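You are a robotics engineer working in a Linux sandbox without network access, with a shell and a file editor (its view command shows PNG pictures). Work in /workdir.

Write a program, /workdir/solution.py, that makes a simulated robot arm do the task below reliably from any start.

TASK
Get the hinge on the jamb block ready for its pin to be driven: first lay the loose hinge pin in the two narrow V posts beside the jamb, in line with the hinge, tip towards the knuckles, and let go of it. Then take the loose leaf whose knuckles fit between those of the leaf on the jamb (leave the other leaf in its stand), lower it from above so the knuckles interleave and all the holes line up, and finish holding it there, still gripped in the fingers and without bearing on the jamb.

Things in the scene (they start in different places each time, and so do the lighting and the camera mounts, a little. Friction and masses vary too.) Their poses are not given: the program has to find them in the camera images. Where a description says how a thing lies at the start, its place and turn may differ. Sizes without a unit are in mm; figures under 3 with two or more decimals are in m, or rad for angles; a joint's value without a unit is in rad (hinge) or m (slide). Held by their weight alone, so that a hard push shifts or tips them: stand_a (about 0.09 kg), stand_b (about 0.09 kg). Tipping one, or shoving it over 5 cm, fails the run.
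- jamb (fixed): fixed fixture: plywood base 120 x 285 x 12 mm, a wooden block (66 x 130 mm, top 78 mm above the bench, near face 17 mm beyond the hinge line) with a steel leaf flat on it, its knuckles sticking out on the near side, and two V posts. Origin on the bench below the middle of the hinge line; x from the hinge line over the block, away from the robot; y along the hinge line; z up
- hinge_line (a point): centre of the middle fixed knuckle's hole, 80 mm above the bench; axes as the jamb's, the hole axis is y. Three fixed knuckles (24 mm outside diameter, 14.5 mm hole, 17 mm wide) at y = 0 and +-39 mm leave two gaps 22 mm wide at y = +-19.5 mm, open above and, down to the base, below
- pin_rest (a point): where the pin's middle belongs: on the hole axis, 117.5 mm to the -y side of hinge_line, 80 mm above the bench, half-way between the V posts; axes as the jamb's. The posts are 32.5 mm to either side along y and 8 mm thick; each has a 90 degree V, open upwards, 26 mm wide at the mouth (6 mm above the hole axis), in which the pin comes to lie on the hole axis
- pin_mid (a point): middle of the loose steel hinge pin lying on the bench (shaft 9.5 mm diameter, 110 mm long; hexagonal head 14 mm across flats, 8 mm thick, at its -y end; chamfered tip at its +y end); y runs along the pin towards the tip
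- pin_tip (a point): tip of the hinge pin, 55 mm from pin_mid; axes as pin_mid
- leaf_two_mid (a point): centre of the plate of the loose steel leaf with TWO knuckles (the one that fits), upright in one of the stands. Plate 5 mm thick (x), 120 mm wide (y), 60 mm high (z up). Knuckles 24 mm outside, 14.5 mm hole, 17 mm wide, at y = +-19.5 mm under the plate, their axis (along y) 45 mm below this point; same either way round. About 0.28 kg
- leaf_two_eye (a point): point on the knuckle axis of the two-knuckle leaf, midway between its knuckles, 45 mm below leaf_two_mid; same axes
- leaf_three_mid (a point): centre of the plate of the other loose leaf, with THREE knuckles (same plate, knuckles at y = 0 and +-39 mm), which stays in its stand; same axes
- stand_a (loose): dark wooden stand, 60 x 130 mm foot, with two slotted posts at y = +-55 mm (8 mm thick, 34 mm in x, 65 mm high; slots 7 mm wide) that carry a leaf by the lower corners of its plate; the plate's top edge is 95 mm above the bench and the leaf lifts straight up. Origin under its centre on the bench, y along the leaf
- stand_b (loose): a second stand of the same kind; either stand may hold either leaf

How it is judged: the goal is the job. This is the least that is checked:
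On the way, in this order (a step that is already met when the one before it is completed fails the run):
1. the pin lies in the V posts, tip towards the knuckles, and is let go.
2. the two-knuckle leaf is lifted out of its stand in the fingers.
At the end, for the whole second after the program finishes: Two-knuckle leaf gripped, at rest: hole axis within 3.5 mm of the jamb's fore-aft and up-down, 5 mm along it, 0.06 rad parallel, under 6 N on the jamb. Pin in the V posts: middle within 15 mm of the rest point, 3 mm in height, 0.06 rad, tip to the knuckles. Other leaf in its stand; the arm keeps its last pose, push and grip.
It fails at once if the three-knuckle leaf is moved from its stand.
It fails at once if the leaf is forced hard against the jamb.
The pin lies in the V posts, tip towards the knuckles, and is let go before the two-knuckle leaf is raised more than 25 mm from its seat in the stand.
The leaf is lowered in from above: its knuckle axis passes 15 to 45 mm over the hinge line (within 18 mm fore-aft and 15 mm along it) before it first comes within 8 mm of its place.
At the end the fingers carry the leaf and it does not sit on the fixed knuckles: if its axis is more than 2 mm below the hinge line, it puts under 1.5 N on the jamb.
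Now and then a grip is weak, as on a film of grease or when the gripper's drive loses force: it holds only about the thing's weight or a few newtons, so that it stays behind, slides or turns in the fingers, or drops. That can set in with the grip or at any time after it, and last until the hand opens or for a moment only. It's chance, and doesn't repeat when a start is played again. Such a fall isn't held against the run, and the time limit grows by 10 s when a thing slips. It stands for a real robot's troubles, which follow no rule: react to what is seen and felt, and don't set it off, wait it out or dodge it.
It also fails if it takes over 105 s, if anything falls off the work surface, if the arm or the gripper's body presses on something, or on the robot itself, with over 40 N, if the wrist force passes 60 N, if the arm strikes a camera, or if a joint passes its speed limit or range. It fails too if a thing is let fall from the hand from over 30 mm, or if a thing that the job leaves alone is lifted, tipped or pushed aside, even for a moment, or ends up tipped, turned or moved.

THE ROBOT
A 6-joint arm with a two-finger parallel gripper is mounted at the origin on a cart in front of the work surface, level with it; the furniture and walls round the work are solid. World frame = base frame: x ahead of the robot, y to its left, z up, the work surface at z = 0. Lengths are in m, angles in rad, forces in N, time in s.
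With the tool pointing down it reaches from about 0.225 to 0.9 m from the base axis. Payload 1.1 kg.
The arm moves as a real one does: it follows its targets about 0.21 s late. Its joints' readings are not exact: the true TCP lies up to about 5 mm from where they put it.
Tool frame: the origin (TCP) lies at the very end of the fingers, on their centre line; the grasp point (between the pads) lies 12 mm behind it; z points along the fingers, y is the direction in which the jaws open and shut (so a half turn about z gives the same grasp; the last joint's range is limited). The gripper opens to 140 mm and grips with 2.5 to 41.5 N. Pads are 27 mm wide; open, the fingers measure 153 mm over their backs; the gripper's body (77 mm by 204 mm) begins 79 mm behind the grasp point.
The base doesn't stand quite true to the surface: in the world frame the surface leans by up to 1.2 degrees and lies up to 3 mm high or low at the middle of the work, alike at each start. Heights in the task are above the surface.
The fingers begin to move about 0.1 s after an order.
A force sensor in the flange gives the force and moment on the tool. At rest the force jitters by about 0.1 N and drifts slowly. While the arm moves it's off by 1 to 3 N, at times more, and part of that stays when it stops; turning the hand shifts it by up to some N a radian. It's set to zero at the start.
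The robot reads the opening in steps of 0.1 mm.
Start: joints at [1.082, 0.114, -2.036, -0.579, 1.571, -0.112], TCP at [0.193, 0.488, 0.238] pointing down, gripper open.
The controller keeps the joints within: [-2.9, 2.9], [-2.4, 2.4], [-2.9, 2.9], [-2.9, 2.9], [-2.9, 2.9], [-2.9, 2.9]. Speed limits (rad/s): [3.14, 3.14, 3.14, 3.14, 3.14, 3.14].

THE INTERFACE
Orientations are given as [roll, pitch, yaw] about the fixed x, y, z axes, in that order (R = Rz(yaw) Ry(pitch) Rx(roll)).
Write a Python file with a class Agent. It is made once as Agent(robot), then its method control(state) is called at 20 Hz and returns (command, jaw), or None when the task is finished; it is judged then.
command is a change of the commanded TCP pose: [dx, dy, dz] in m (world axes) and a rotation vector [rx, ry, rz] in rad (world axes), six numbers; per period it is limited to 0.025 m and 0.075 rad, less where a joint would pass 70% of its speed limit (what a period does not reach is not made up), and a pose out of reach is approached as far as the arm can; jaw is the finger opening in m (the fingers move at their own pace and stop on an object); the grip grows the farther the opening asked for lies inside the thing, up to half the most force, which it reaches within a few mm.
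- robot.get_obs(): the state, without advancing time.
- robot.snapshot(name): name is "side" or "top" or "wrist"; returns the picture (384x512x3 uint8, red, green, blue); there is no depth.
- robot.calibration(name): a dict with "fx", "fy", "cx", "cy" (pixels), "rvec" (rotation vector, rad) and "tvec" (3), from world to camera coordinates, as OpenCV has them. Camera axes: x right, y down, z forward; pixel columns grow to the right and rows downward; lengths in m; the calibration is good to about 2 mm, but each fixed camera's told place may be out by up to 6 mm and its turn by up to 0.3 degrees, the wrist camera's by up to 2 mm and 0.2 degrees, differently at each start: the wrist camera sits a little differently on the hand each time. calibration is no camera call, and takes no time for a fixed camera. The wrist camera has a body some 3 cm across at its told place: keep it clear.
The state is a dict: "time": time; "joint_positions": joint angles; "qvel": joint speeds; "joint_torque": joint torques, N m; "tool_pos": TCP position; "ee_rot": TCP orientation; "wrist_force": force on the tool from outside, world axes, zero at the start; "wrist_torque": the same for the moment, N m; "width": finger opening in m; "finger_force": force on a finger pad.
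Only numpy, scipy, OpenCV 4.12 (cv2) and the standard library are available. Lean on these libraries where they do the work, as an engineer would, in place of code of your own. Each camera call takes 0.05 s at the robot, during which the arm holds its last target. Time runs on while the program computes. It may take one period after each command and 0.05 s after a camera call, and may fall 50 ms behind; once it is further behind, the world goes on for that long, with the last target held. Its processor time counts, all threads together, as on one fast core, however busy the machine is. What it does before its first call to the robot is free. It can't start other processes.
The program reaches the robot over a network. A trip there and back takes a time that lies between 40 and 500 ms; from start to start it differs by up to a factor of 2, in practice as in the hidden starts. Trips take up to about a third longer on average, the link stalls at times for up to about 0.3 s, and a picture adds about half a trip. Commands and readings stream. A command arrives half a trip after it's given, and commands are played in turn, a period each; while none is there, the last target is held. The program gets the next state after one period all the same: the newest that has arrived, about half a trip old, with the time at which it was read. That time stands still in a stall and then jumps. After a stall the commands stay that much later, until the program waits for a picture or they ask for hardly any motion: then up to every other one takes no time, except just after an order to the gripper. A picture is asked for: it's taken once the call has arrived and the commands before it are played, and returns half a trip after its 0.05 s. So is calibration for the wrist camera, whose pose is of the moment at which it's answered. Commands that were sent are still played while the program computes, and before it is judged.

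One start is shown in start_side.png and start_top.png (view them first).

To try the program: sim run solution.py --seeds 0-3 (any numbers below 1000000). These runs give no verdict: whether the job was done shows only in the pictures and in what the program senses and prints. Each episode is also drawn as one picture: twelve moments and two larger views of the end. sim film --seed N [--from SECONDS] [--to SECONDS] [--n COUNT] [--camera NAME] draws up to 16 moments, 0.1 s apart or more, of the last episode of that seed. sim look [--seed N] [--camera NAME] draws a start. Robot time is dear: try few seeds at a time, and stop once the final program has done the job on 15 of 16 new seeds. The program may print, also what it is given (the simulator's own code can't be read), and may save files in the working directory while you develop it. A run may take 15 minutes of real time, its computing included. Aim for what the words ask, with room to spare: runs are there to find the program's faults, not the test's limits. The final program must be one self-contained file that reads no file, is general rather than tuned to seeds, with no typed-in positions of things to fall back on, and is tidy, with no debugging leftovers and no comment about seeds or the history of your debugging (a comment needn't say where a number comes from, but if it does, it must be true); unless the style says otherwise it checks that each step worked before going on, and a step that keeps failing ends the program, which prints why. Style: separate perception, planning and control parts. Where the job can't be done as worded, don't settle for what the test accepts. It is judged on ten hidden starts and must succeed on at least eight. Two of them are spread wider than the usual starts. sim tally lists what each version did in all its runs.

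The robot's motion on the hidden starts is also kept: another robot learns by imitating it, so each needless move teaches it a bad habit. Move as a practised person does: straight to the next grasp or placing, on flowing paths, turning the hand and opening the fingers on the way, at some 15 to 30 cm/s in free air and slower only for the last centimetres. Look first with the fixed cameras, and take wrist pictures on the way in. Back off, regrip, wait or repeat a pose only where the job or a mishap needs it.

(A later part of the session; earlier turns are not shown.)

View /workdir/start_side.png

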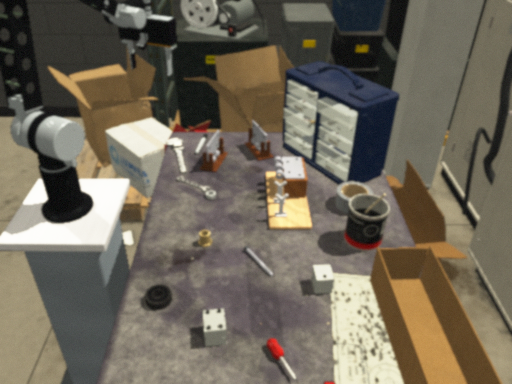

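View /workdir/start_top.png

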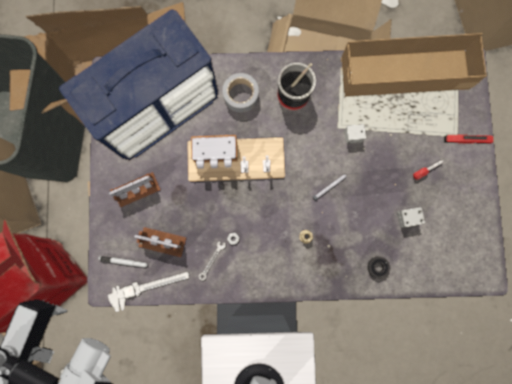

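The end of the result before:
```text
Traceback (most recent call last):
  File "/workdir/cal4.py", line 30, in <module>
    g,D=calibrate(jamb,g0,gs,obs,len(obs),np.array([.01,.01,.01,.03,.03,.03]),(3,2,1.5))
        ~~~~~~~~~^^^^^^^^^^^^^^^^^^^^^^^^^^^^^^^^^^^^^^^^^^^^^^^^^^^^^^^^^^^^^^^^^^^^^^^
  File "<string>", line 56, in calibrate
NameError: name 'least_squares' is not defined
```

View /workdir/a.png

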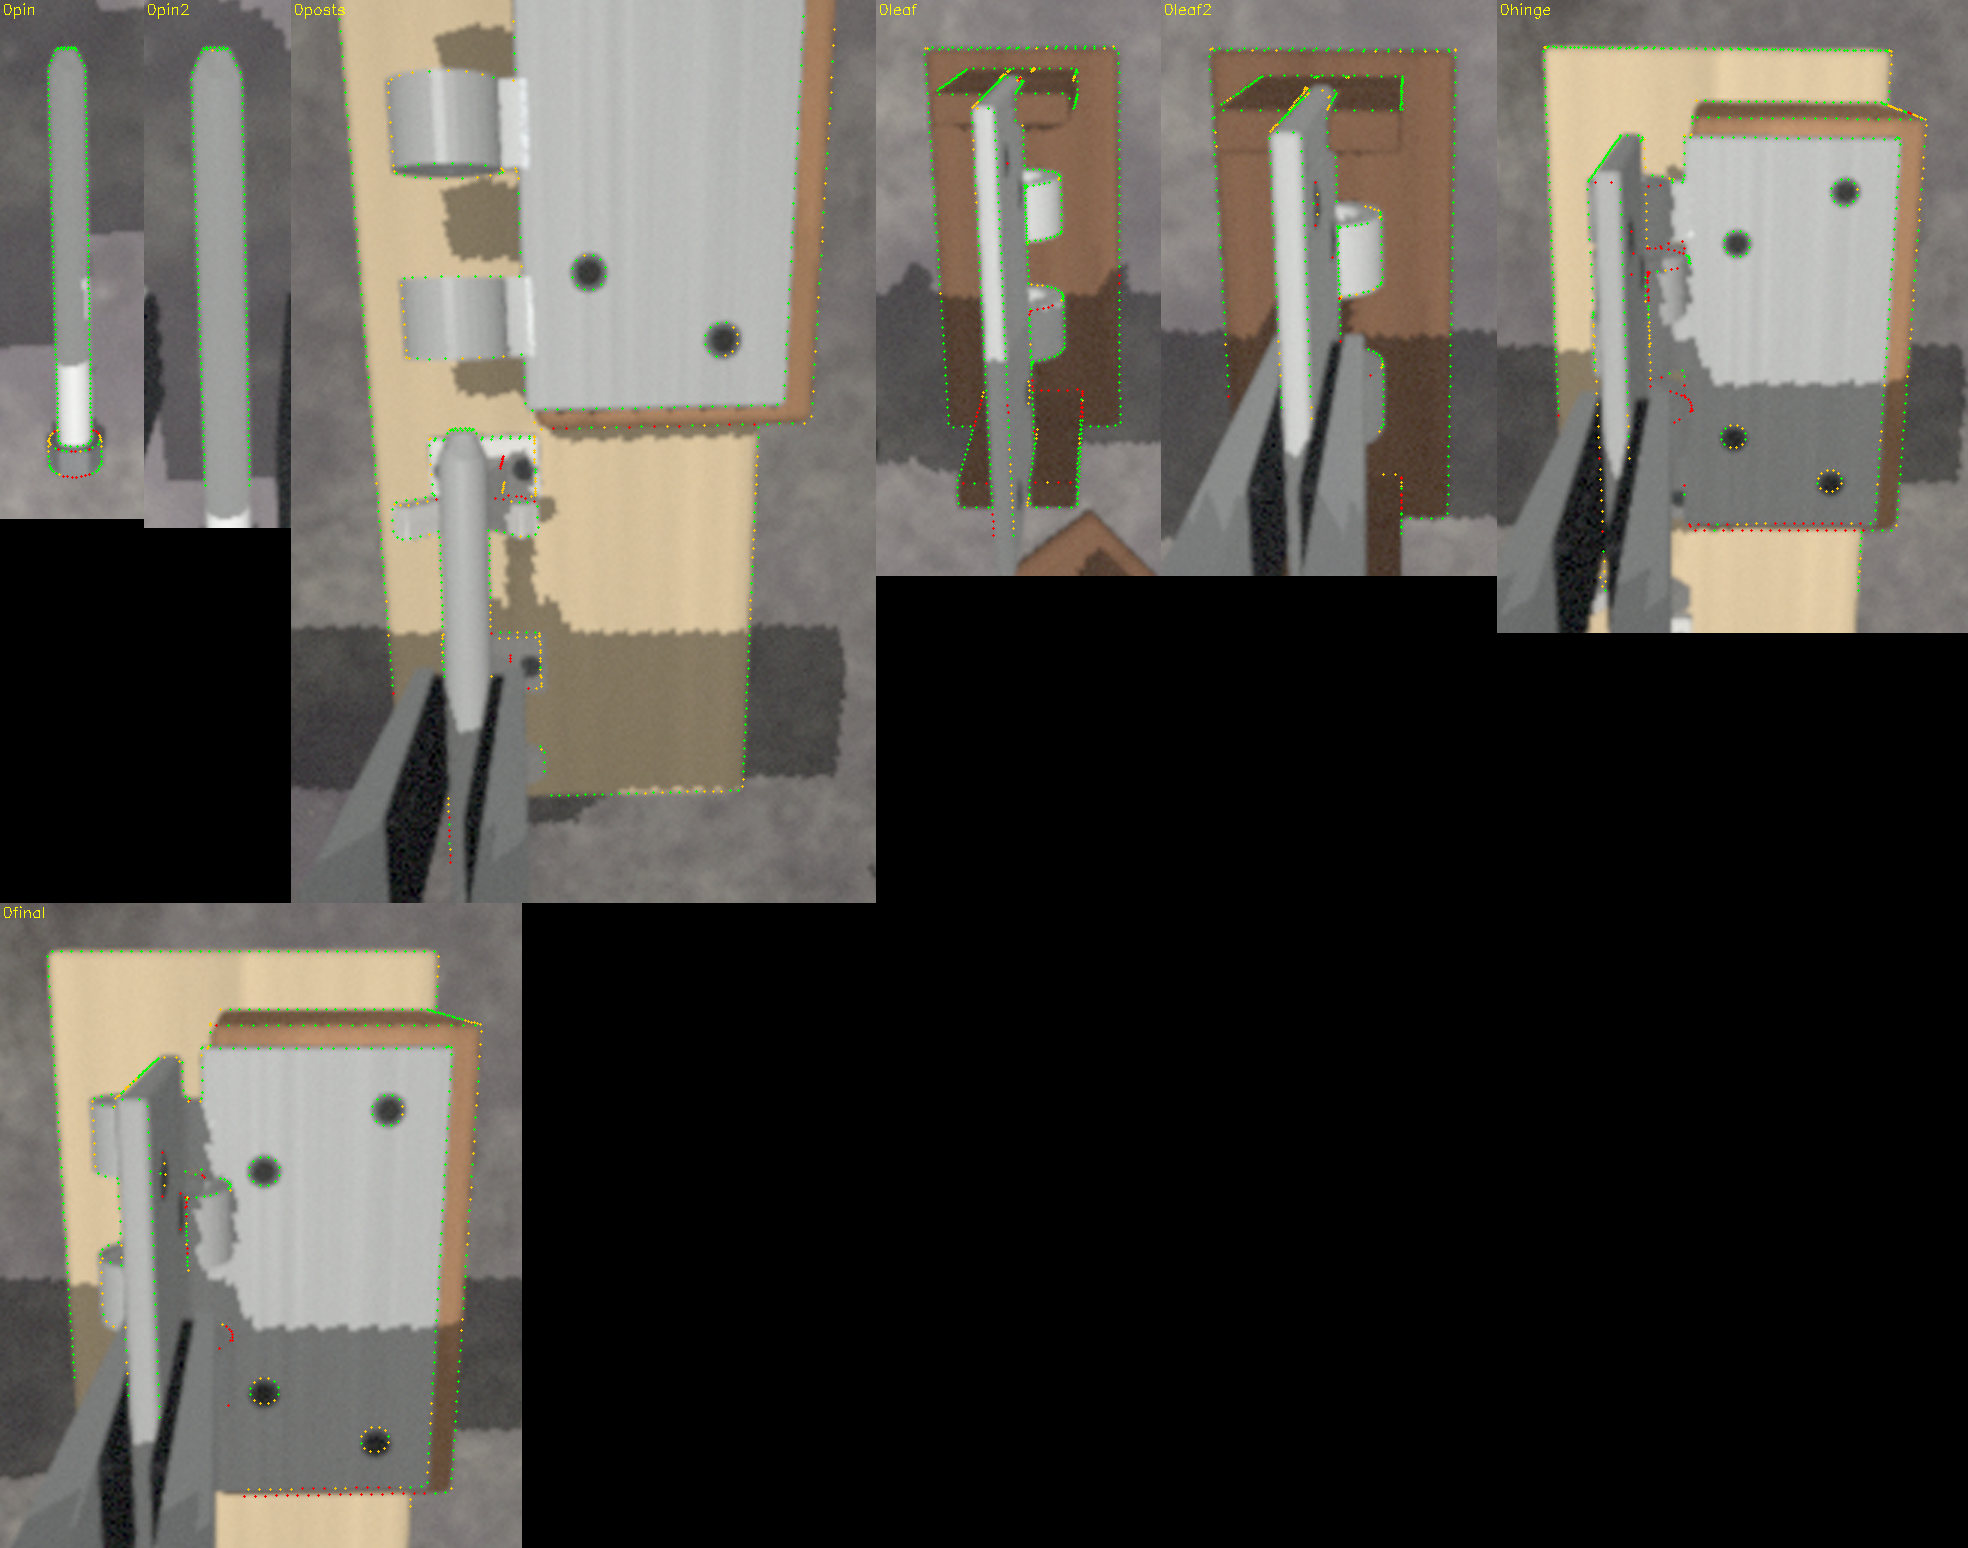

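```bash
cd /workdir; echo "from scipy.optimize import least_squares" >> dev2.py; python3 cal4.py 0
```

View /workdir/a.png

```text
median abs res 0.19023218752302018 sd [0.07 0.09 0.11 0.08 0.1  0.07 0.05 0.01 0.07 0.07 0.04 0.01 0.09 0.08 0.1  0.08 0.04 0.05 0.02 0.12 0.17 0.06 0.06 0.28 0.15 0.24]
{'bx0': -34.46, 'bx1': 83.75, 'by0': -201.35, 'by1': 82.05, 'kx0': 17.85, 'kx1': 81.48, 'ky': 64.52, 'kz': 78.0, 'px0': 15.08, 'px1': 74.53, 'py': 59.67, 'pz': 82.5, 'h1x': 30.0, 'h1y': 29.97, 'h2x': 60.01, 'h2y': 44.98, 'hr': 3.95, 'kr': 12.15, 'kw': 8.53, 'sw': 6.63, 'at': 3.81, 'fx': 16.72, 'fy': 9.7, 'fz': 16.32, 'al': 13.39, 'apex': 73.12}
jambhi [624.72 -26.59  78.75   0.58   0.2  -13.67] [625.21 -26.81  77.14   0.64   0.99 -13.75]
jamb [624.66 -25.8   77.3    0.54   0.27 -13.64] [625.01 -25.97  76.13   0.6    0.96 -13.71]
posts [623.97 -26.76  78.43   0.6    0.25 -13.6 ] [624.31 -26.45  77.53   0.74   1.14 -13.53]
jamb- [623.68 -22.92  79.39   0.79   0.6  -13.68] [623.95 -22.58  78.82   1.13   1.46 -13.6 ]
0posts [623.42 -25.24  78.09   0.66   0.26 -13.11] [623.56 -25.11  75.82   0.57   1.08 -13.21]
0hinge [625.18 -26.87  79.15   0.61   0.23 -13.56] [625.04 -27.49  76.3    0.74   1.06 -13.62]
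0final [624.81 -26.78  78.58   0.56   0.22 -13.53] [624.71 -27.37  75.77   0.7    1.14 -13.61]
```

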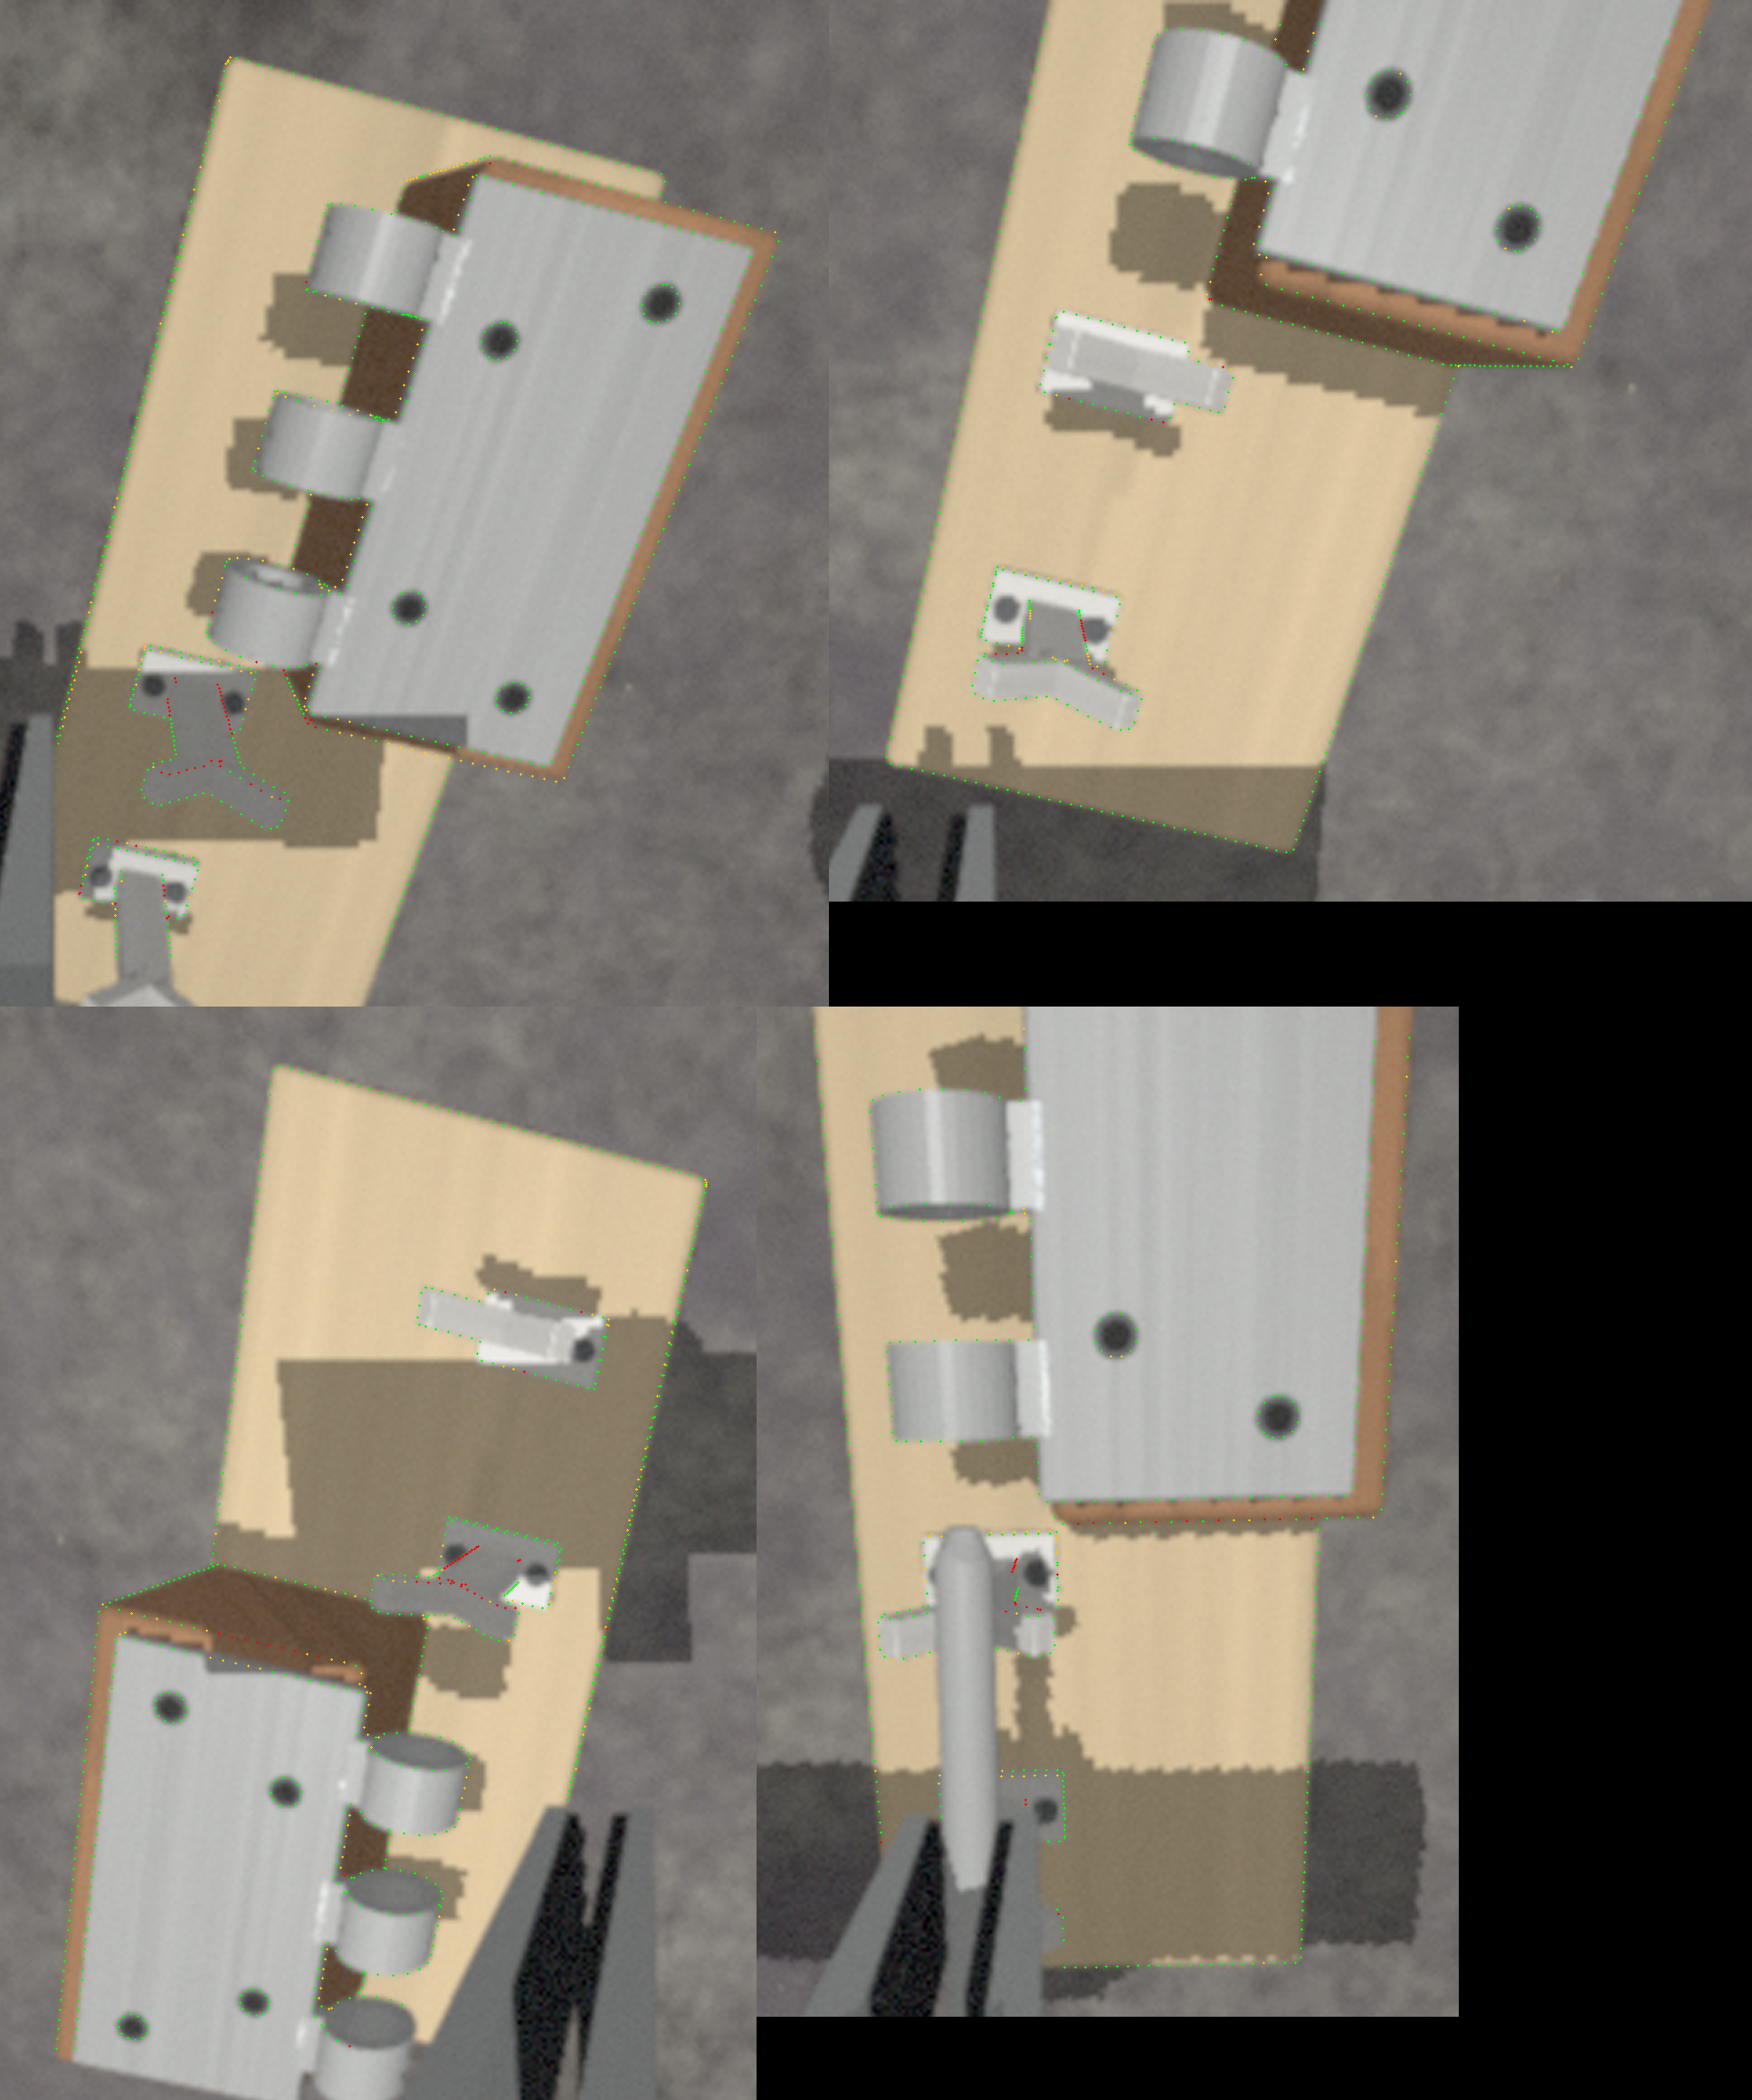

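```bash
cd /workdir; python3 - <<'E'
s=open('src/1_models.py').read()
s=s.replace('''class Model:
    """A rigid thing made of convex parts, each (corners, material), with points spread along its edges."""
''','''class Model:
    """A rigid thing made of convex parts, each (corners, material), with points spread along its edges.

    Points on long edges are trusted less, as they share their error, and so are those on the soft edges of wood."""
''')
s=s.replace("""                samples += [(a + step * (k + 0.5), step, faces) for k in range(count)]""","""                trust = (0.3 if material in (PLYWOOD, WOOD) else 1) / (1 + norm(b - a) / 0.03)
                samples += [(a + step * (k + 0.5), step, faces, trust) for k in range(count)]""")
s=s.replace("self.points, self.steps, self.faces = map","self.points, self.steps, self.faces, self.trust = map")
s=s.replace('''def prism(''','''def bevelled(x, y, z, bevel):
    """Corners of a box whose top edges are chamfered."""
    inset = np.array([bevel, -bevel])
    return np.r_[box(x, y, (z[0], z[1] - bevel)), box(x + inset, y + inset, z[1:])]


def prism(''')
open('src/1_models.py','w').write(s)
s=open('src/2_fit.py').read()
s=s.replace("""    rounded: np.ndarray ""","""    trust: np.ndarray
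    rounded: np.ndarray """)
s=s.replace("""    return Outline(model.points[index[keep]], normals[keep], cue, length[keep], model.rounded[index[keep]])""","""    index = index[keep]
    return Outline(model.points[index], normals[keep], cue, length[keep], model.trust[index], model.rounded[index])""")
s=s.replace("np.sqrt(match * edges.length) /","np.sqrt(match * edges.length * edges.trust) /")
open('src/2_fit.py','w').write(s)
s=open('cal4.py').read()
s=s.replace("al apex'","al apex b1 b2'").replace("14,73.3]","14,73.3,1.5,1.5]").replace("g0=[-34,86,","g0=[-35,85,").replace("gs=np.array([2,2,2,2,2,2,2,.01,1,1,1,.01,1,1,1,1,1,1,1,2,2,2,2,2,2,2])","gs=np.array([1,1,1,1,1,1,1,.01,.5,.5,.5,.01,.01,.01,.01,.01,1,1,1,2,2,2,2,2,2,2,1,1])").replace("al,a=g","al,a,b1,b2=g")
s=s.replace("box((bx0,bx1),(by0,by1),(0,12))","bevelled((bx0,bx1),(by0,by1),(0,12),b1)").replace("box((kx0,kx1),(-ky,ky),(12,kz))","bevelled((kx0,kx1),(-ky,ky),(12,kz),b2)")
open('cal4.py','w').write(s)
E
python3 cal4.py 0
cat > cal5.py <<'E'
exec(open('dev2.py').read())
import sys
names='fx fy fz b px py0 py1 pz sl b2 pt lx ly lz kr'.split()
g0=[30,65,6,1,17,51,59,65,3.5,.5,0,2.5,60,30,12];gs=np.array([1,1,2,1,1,1,1,1,1,.5,.01,.3,.01,.01,.5])
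def st(g,arg):
    fx,fy,fz,b,px,y0,y1,pz,sl,b2,pt,lx,ly,lz,kr=g
    parts=[(bevelled((-fx,fx),(-fy,fy),(0,fz),b),WOOD)]+[(box(x,y,z),WOOD) for y in ((-y1,-y0),(y0,y1)) for x,z in (((-px,-sl),(6,pz)),((sl,px),(6,pz)),((-4,4),(6,35)))]
    return parts+[(apply(arg[1],c*MM)/MM,m) for c,m in leaf_parts(arg[0])]
obs=[]
d=pickle.load(open('data/scout.pkl','rb'));P={(p['name'],p['cam']):p for p in d['pics']};M=pickle.load(open('data/M.pkl','rb'))
for n in ['leaf','leaf2']:
    p=P[n,'wrist'];v=WristView(p['im'],p['cal'],M,toolpose(p['obs']),p['obs']['width'])
    S=Body(STAND,from_euler((.556,.244,.001),np.radians([.6,.2,-18.5])));L=Body(LEAF_THREE,S.pose@LEAF_SEAT)
    S,q=measure(v,S,[L],.009,(.01,.01,.01,.01,.01,.05));L,q2=measure(v,L.at(S.pose@LEAF_SEAT),[S],0,(.002,.003,.002,.005,.03,.015));print(show(S.pose),q,q2,show(inv(S.pose)@L.pose))
    rel=inv(S.pose)@L.pose;rel[2,3]=.065
    obs.append(dict(view=v,pose=S.pose,k=len(obs),others=v.hand,im=p['im'],name=n,arg=((-39,0,39),rel)))
for s in sys.argv[1].split(','):
  d=pickle.load(open(f'data/s{s}.pkl','rb'))
  for n in d['notes']:
    if n['name']!='leaf': continue
    p=d['pics'][n['pic']];v=WristView(p['im'],d['wrist'],inv(n['tool'])@n['cam'],n['tool'],p['obs']['width']);rel=inv(n['stand'])@n['leaf'];rel[2,3]=.065
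    obs.append(dict(view=v,pose=n['stand'],k=len(obs),others=v.hand,im=p['im'],name=s+n['name'],arg=((-19.5,19.5),rel)))
g,D=calibrate(st,g0,gs,obs,len(obs),np.array([.01,.01,.01,.03,.03,.03]),(3,2,1.5))
print({a:round(float(b),2) for a,b in zip(names,g)});ims=[]
for o,dd in zip(obs,D):
    T=o['pose']@frame(*dd.reshape(2,3));print(o['name'],show(T),show(o['pose']))
    ims.append(draw(o['view'],o['im'],[Body(Model(st(g,o['arg'])),T)],o['others'],k=5))
tile(ims[:6])
E
python3 cal5.py 0
```

View /workdir/a.png

```text
median abs res 0.17811617607970795 sd [0.06 0.08 0.1  0.07 0.09 0.06 0.04 0.01 0.06 0.05 0.04 0.01 0.01 0.01 0.01 0.01 0.04 0.05 0.02 0.12 0.16 0.06 0.06 0.27 0.15 0.23 0.03 0.04]
{'bx0': -34.52, 'bx1': 83.74, 'by0': -201.35, 'by1': 82.04, 'kx0': 17.79, 'kx1': 81.53, 'ky': 64.53, 'kz': 78.0, 'px0': 15.11, 'px1': 74.57, 'py': 59.68, 'pz': 82.5, 'h1x': 30.0, 'h1y': 30.0, 'h2x': 60.0, 'h2y': 45.0, 'hr': 3.96, 'kr': 12.19, 'kw': 8.53, 'sw': 6.63, 'at': 3.84, 'fx': 16.75, 'fy': 9.69, 'fz': 16.53, 'al': 13.36, 'apex': 73.27, 'b1': -0.04, 'b2': 0.0}
jambhi [624.74 -26.6   78.58   0.58   0.22 -13.66] [624.93 -26.68  78.42   0.67   0.98 -13.72]
jamb [624.69 -25.8   77.17   0.54   0.33 -13.62] [624.7  -25.89  77.31   0.89   0.88 -13.62]
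posts [623.99 -26.76  78.25   0.6    0.2  -13.6 ] [623.68 -26.66  79.12   1.03   0.76 -13.47]
jamb- [623.67 -22.9   79.28   0.77   0.6  -13.68] [623.64 -22.89  79.48   0.81   0.98 -13.67]
0posts [623.45 -25.24  77.99   0.66   0.22 -13.14] [623.56 -25.11  75.82   0.57   1.08 -13.21]
0hinge [625.21 -26.87  78.95   0.63   0.21 -13.56] [625.04 -27.49  76.3    0.74   1.06 -13.62]
0final [624.85 -26.81  78.38   0.58   0.24 -13.56] [624.71 -27.37  75.77   0.7    1.14 -13.61]
[555.19 243.6    0.94   0.61   0.07 -18.52] 0.8841221851046674 0.945793980414296 [ 0.02  0.12 65.25 -0.07 -0.01  0.07]
[554.37 244.07   0.61   0.61   0.11 -18.41] 0.740778611471692 0.8825246923512683 [ 0.32  0.03 65.61 -0.05  0.23 -0.03]
median abs res 0.24839405433023462 sd [0.07 0.11 0.28 0.05 0.08 0.13 0.1  0.22 0.11 0.5  0.01 0.3  0.01 0.01 0.5 ]
{'fx': 30.34, 'fy': 65.51, 'fz': 2.13, 'b': -0.06, 'px': 16.94, 'py0': 51.37, 'py1': 59.11, 'pz': 64.35, 'sl': 3.59, 'b2': 0.5, 'pt': 0.0, 'lx': 2.5, 'ly': 60.0, 'lz': 30.0, 'kr': 12.0}
leaf [554.6  243.38   0.64   0.26   0.26 -18.38] [555.19 243.6    0.94   0.61   0.07 -18.52]
leaf2 [553.96 243.75   0.18   0.32   0.05 -18.32] [554.37 244.07   0.61   0.61   0.11 -18.41]
0leaf [482.04 390.59   2.56   0.5    0.17  30.9 ] [482.01 391.22   2.44   0.86  -0.04  30.86]
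```

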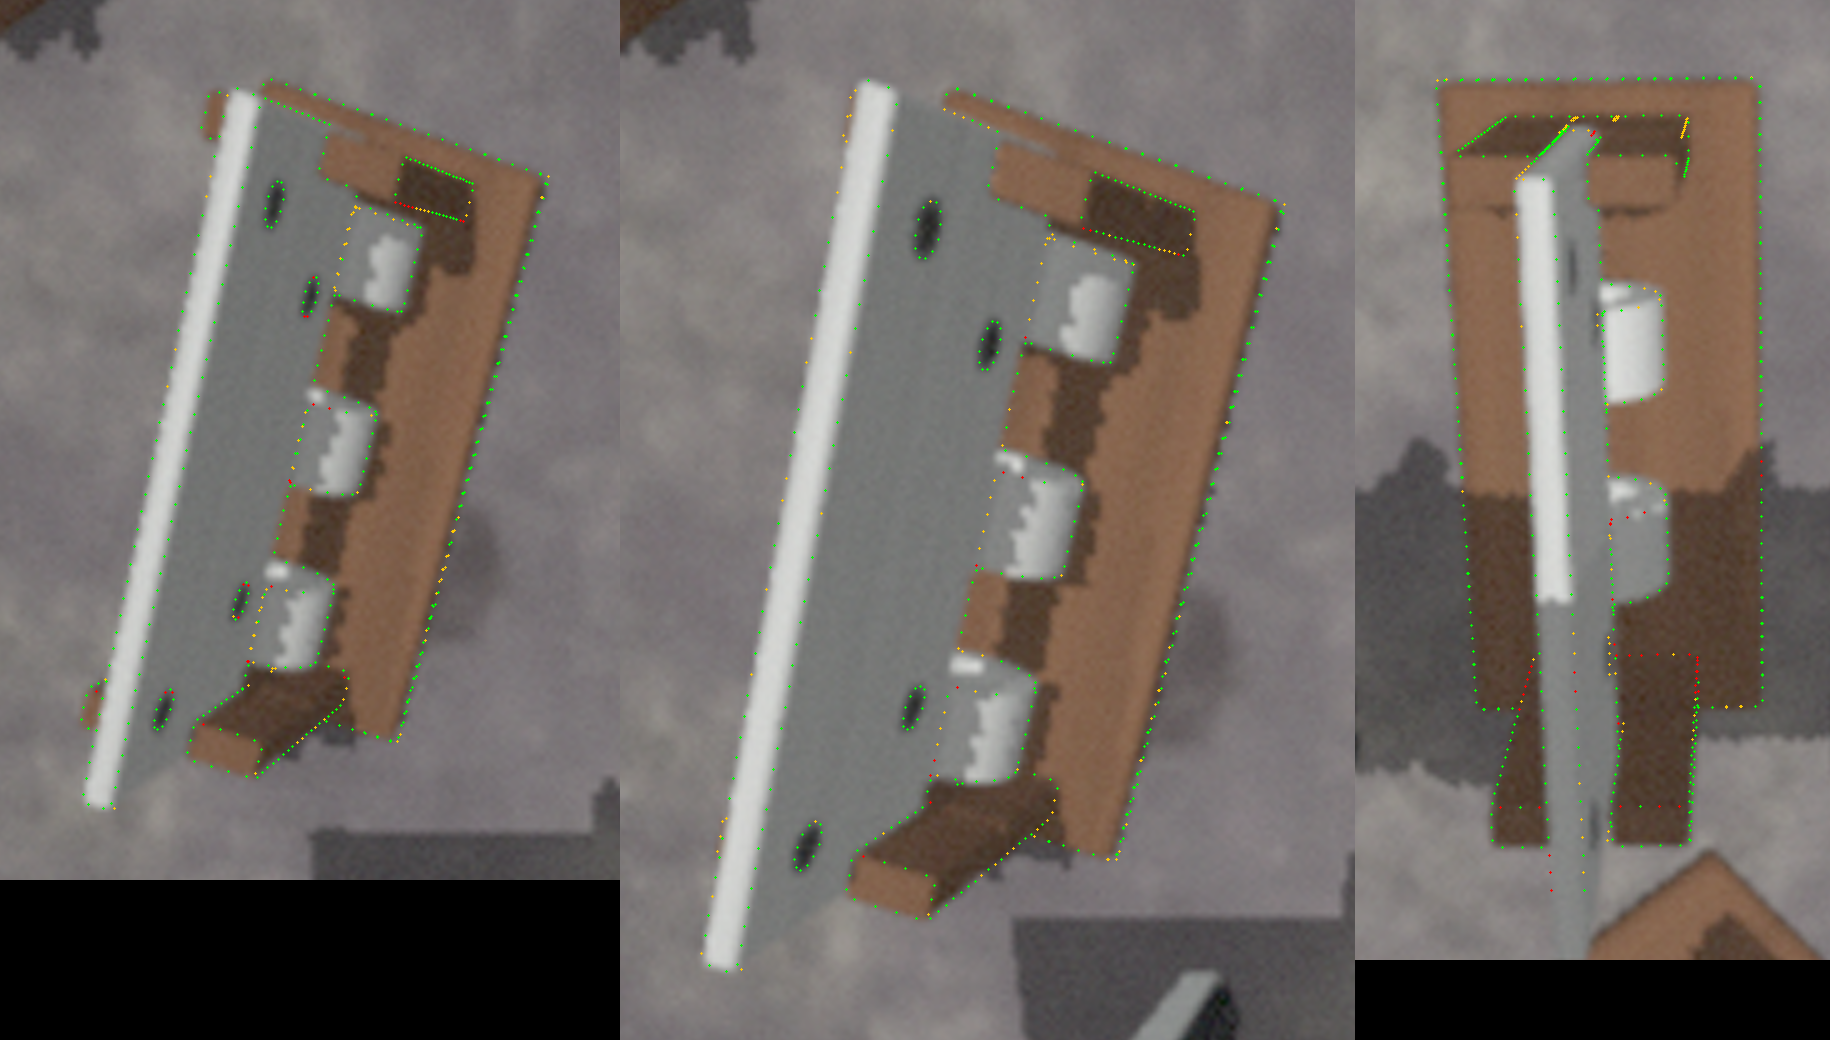

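```bash
cd /workdir; python3 - <<'E'
import re
s=open('src/1_models.py').read()
s=re.sub(r'def bevelled.*?\n\n\n','',s,flags=re.S)
s=s.replace('''def jamb_parts():
    parts = [(box((-34, 86), (-202.5, 82.5), (0, 12)), PLYWOOD), (box((17, 83), (-65, 65), (12, 78)), WOOD)]''','''def jamb_parts():
    """Base and block are drawn a little undersize, as their rounded edges make them look."""
    parts = [(box((-34.5, 83.7), (-201.4, 82), (0, 12)), PLYWOOD), (box((17.8, 81.5), (-64.5, 64.5), (12, 78)), WOOD)]''')
s=s.replace("box((-2.5, 2.5), (-60, 60), (-30, 30))","box((-2.5, 2.5), (-59.7, 59.7), (-29.9, 29.7))")
s=s.replace("(box((-16, 16), (y - 9, y + 9), (12, 17)), STEEL)","(box((-16.7, 16.7), (y - 9.7, y + 9.7), (12, 16.5)), STEEL)")
s=s.replace("[(0, 0), (14, 14), (17.2, 10.8), (3.2, -3.2)]","[(0, 0), (13.4, 13.4), (17.2, 9.6), (3.8, -3.8)]")
s=s.replace("(((-17, -3.5), (6, 65)), ((3.5, 17), (6, 65)), ((-4, 4), (6, 35)))","(((-17, -3.5), (4, 64.6)), ((3.5, 17), (4, 64.6)), ((-4, 4), (4, 35)))").replace("box((-30, 30), (-65, 65), (0, 6))","box((-30.2, 30.2), (-65.3, 65.3), (0, 4))")
s=s.replace("PIN_THICKNESS, PLATE_THICKNESS = 9.5 * MM, 5 * MM\n","PIN_THICKNESS, PLATE_THICKNESS = 9.5 * MM, 5 * MM\n")
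open('src/1_models.py','w').write(s)
s=open('src/3_top.py').read()
s=s[:s.index("    for pose, score in chart.peaks(score_at")]+'''    for pose, score in chart.peaks(score_at, np.arange(0, np.pi, np.pi / 40), 8, 0.04):
        pin = Body(PIN, pose @ PIN_ON_BENCH)
        if score > 0.1 and all(abs(apply(inv(stand.pose), pin.position)[:2] / (0.035, 0.05)).max() > 1 for stand in stands):
            return head_first(view, settle_on_bench(view, pin)[0])
    raise Mishap("the pin is not to be seen from above")


def pin_lies_in_posts(view, jamb):
    """Whether the overhead picture shows the pin along the hole axis with its head away from the knuckles."""
    jamb, _ = settle_on_bench(view, jamb)
    rest = jamb.pose @ PIN_REST
    pin, support = settle_on_bench(view, Body(PIN, rest), [jamb])
    across, along, _, _, _, skew = abs(twist(inv(rest) @ pin.pose))
    return support > 0.5 and across < 3 * MM and along < 13 * MM and skew < 0.05 and head_is_dark(view, pin.pose)


'''
s=s.replace("def find_pin(view, fixtures):","def find_pin(view, stands):")
s=s.replace('''def find_pin(''','''def head_is_dark(view, pose):
    return view.mean_looks(pose, (-4, 4), (-62, -57))[0] < view.mean_looks(pose, (-3, 3), (-52, -42))[0] - 0.15


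def head_first(view, pin):
    """The pin, turned end for end if its head shows at the other end."""
    if head_evidence(view, pin.pose) >= 0:
        return pin
    return pin.at(pin.pose @ inv(PIN_ON_BENCH) @ HALF_TURN @ PIN_ON_BENCH)


def find_pin(''')
open('src/3_top.py','w').write(s)
s=open('src/4_wrist.py').read()
s=s[:s.index("def measure(")]+'''def measure(view, body, others, doubt, spread):
    """Fit a body that may be up to `doubt` to the side of where it is given."""
    others, prior = [*others, *view.hand], body.pose
    if doubt:
        shifts = span(doubt, 1.5 * MM)
        body = search(view, body, others, grid(shifts, shifts, span(0.008, 0.008), about_z=span(0.025, 0.025)))
        prior = body.pose
    return refine(view, body, others, prior, spread, (5, 3, 2, 1.5))


def measure_pin(view, pin, jamb):
    """The pin lying under the hand."""
    spread = (0.01, 0.01, 0.01, 0.002, 0.002, 0.05)
    pin, _ = measure(view, pin, [jamb], 0.018, spread)
    pin, support = measure(view, head_first(view, pin), [jamb], 0, spread)
    if support < 0.55:
        raise Mishap("the pin is not under the hand")
    return pin


def measure_jamb(view, jamb, held, doubt):
    jamb, support = measure(view, jamb, [held], doubt, (0.01, 0.01, 0.01, 0.01, 0.01, 0.03))
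    if support < 0.5:
        raise Mishap("the wrist camera does not show the jamb")
    return jamb


def measure_leaf_in_stand(view, stand):
    """The stand under the hand and the leaf in it, which has some play in its slots."""
    stand, _ = measure(view, stand, [Body(LEAF_TWO, stand.pose @ LEAF_SEAT)], 0.018, (0.01, 0.01, 0.01, 0.003, 0.003, 0.05))
    leaf, support = measure(view, Body(LEAF_TWO, stand.pose @ LEAF_SEAT), [stand], 0.003, (0.002, 0.003, 0.0004, 0.002, 0.03, 0.015))
    return stand, leaf if support > 0.6 else None


def measure_held(view, held, others, slides, turns):
    """Where a gripped body is now, and whether it has slipped. It can only slide and turn between the pads."""
    others, spread = [*others, *view.hand], (0.1 * MM, 0.01, 0.01, 0.1, 0.001, 0.001)
    kept, kept_support = refine(view, held, others, held.pose, (0.4 * MM, 1 * MM, 0.3 * MM, 0.003, 0.003, 0.003), (2.5, 1.5))
    free, support = refine(view, held, others, held.pose, spread)
    far = search(view, held, others, grid(0, span(0.012, 0.001), slides, turns))
    far, far_support = refine(view, far, others, far.pose, spread)
    return kept, kept_support, free, support, far, far_support


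'''
open('src/4_wrist.py','w').write(s)
E
cat > t4.py <<'E'
exec(open('dev2.py').read())
d=pickle.load(open('data/s0.pkl','rb'));ims=[]
for n in d['notes']:
    if n['name'] not in('leaf2','hinge','final'): continue
    p=d['pics'][n['pic']];v=WristView(p['im'],d['wrist'],inv(n['tool'])@n['cam'],n['tool'],p['obs']['width'])
    L=Body(LEAF_TWO,v.tool@inv(LEAF_GRIP));O=[Body(STAND,n['stand'])] if 'stand' in n else [measure_jamb(v,Body(JAMB,n['jamb']),L,0)]
    t=time.time();r=measure_held(v,L,O,np.arange(-.036,.007,.002),span(.3,.03));print(time.time()-t)
    for b,q in zip(r[::2],r[1::2]): print(n['name'],show(inv(L.pose)@b.pose),round(q,2));ims.append(draw(v,p['im'],[b],O+v.hand,k=5,crop=(190,100,270,300)))
tile(ims)
E
python3 t4.py
```

View /workdir/a.png

```text
0.28304433822631836
leaf2 [-0.03  0.41  0.06 -0.13 -0.1   0.08] 0.95
leaf2 [ 0.02  0.6   0.89 -0.24 -0.01  0.01] 0.96
leaf2 [ 0.02  0.6   0.89 -0.24 -0.01  0.01] 0.96
0.24289226531982422
hinge [ 0.31  0.45 -0.02  0.01 -0.01  0.  ] 0.24
hinge [  0.02   0.92 -14.25  -0.31   0.01  -0.  ] 0.49
hinge [ -0.03   1.12 -16.2    0.43   0.01   0.01] 0.54
0.13933634757995605
final [-0.71  1.62  0.04  0.02 -0.13  0.13] 0.79
final [-0.04  3.18  6.    0.02 -0.01  0.01] 0.8
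final [-0.04  3.21  6.17  0.02 -0.01  0.01] 0.78
```

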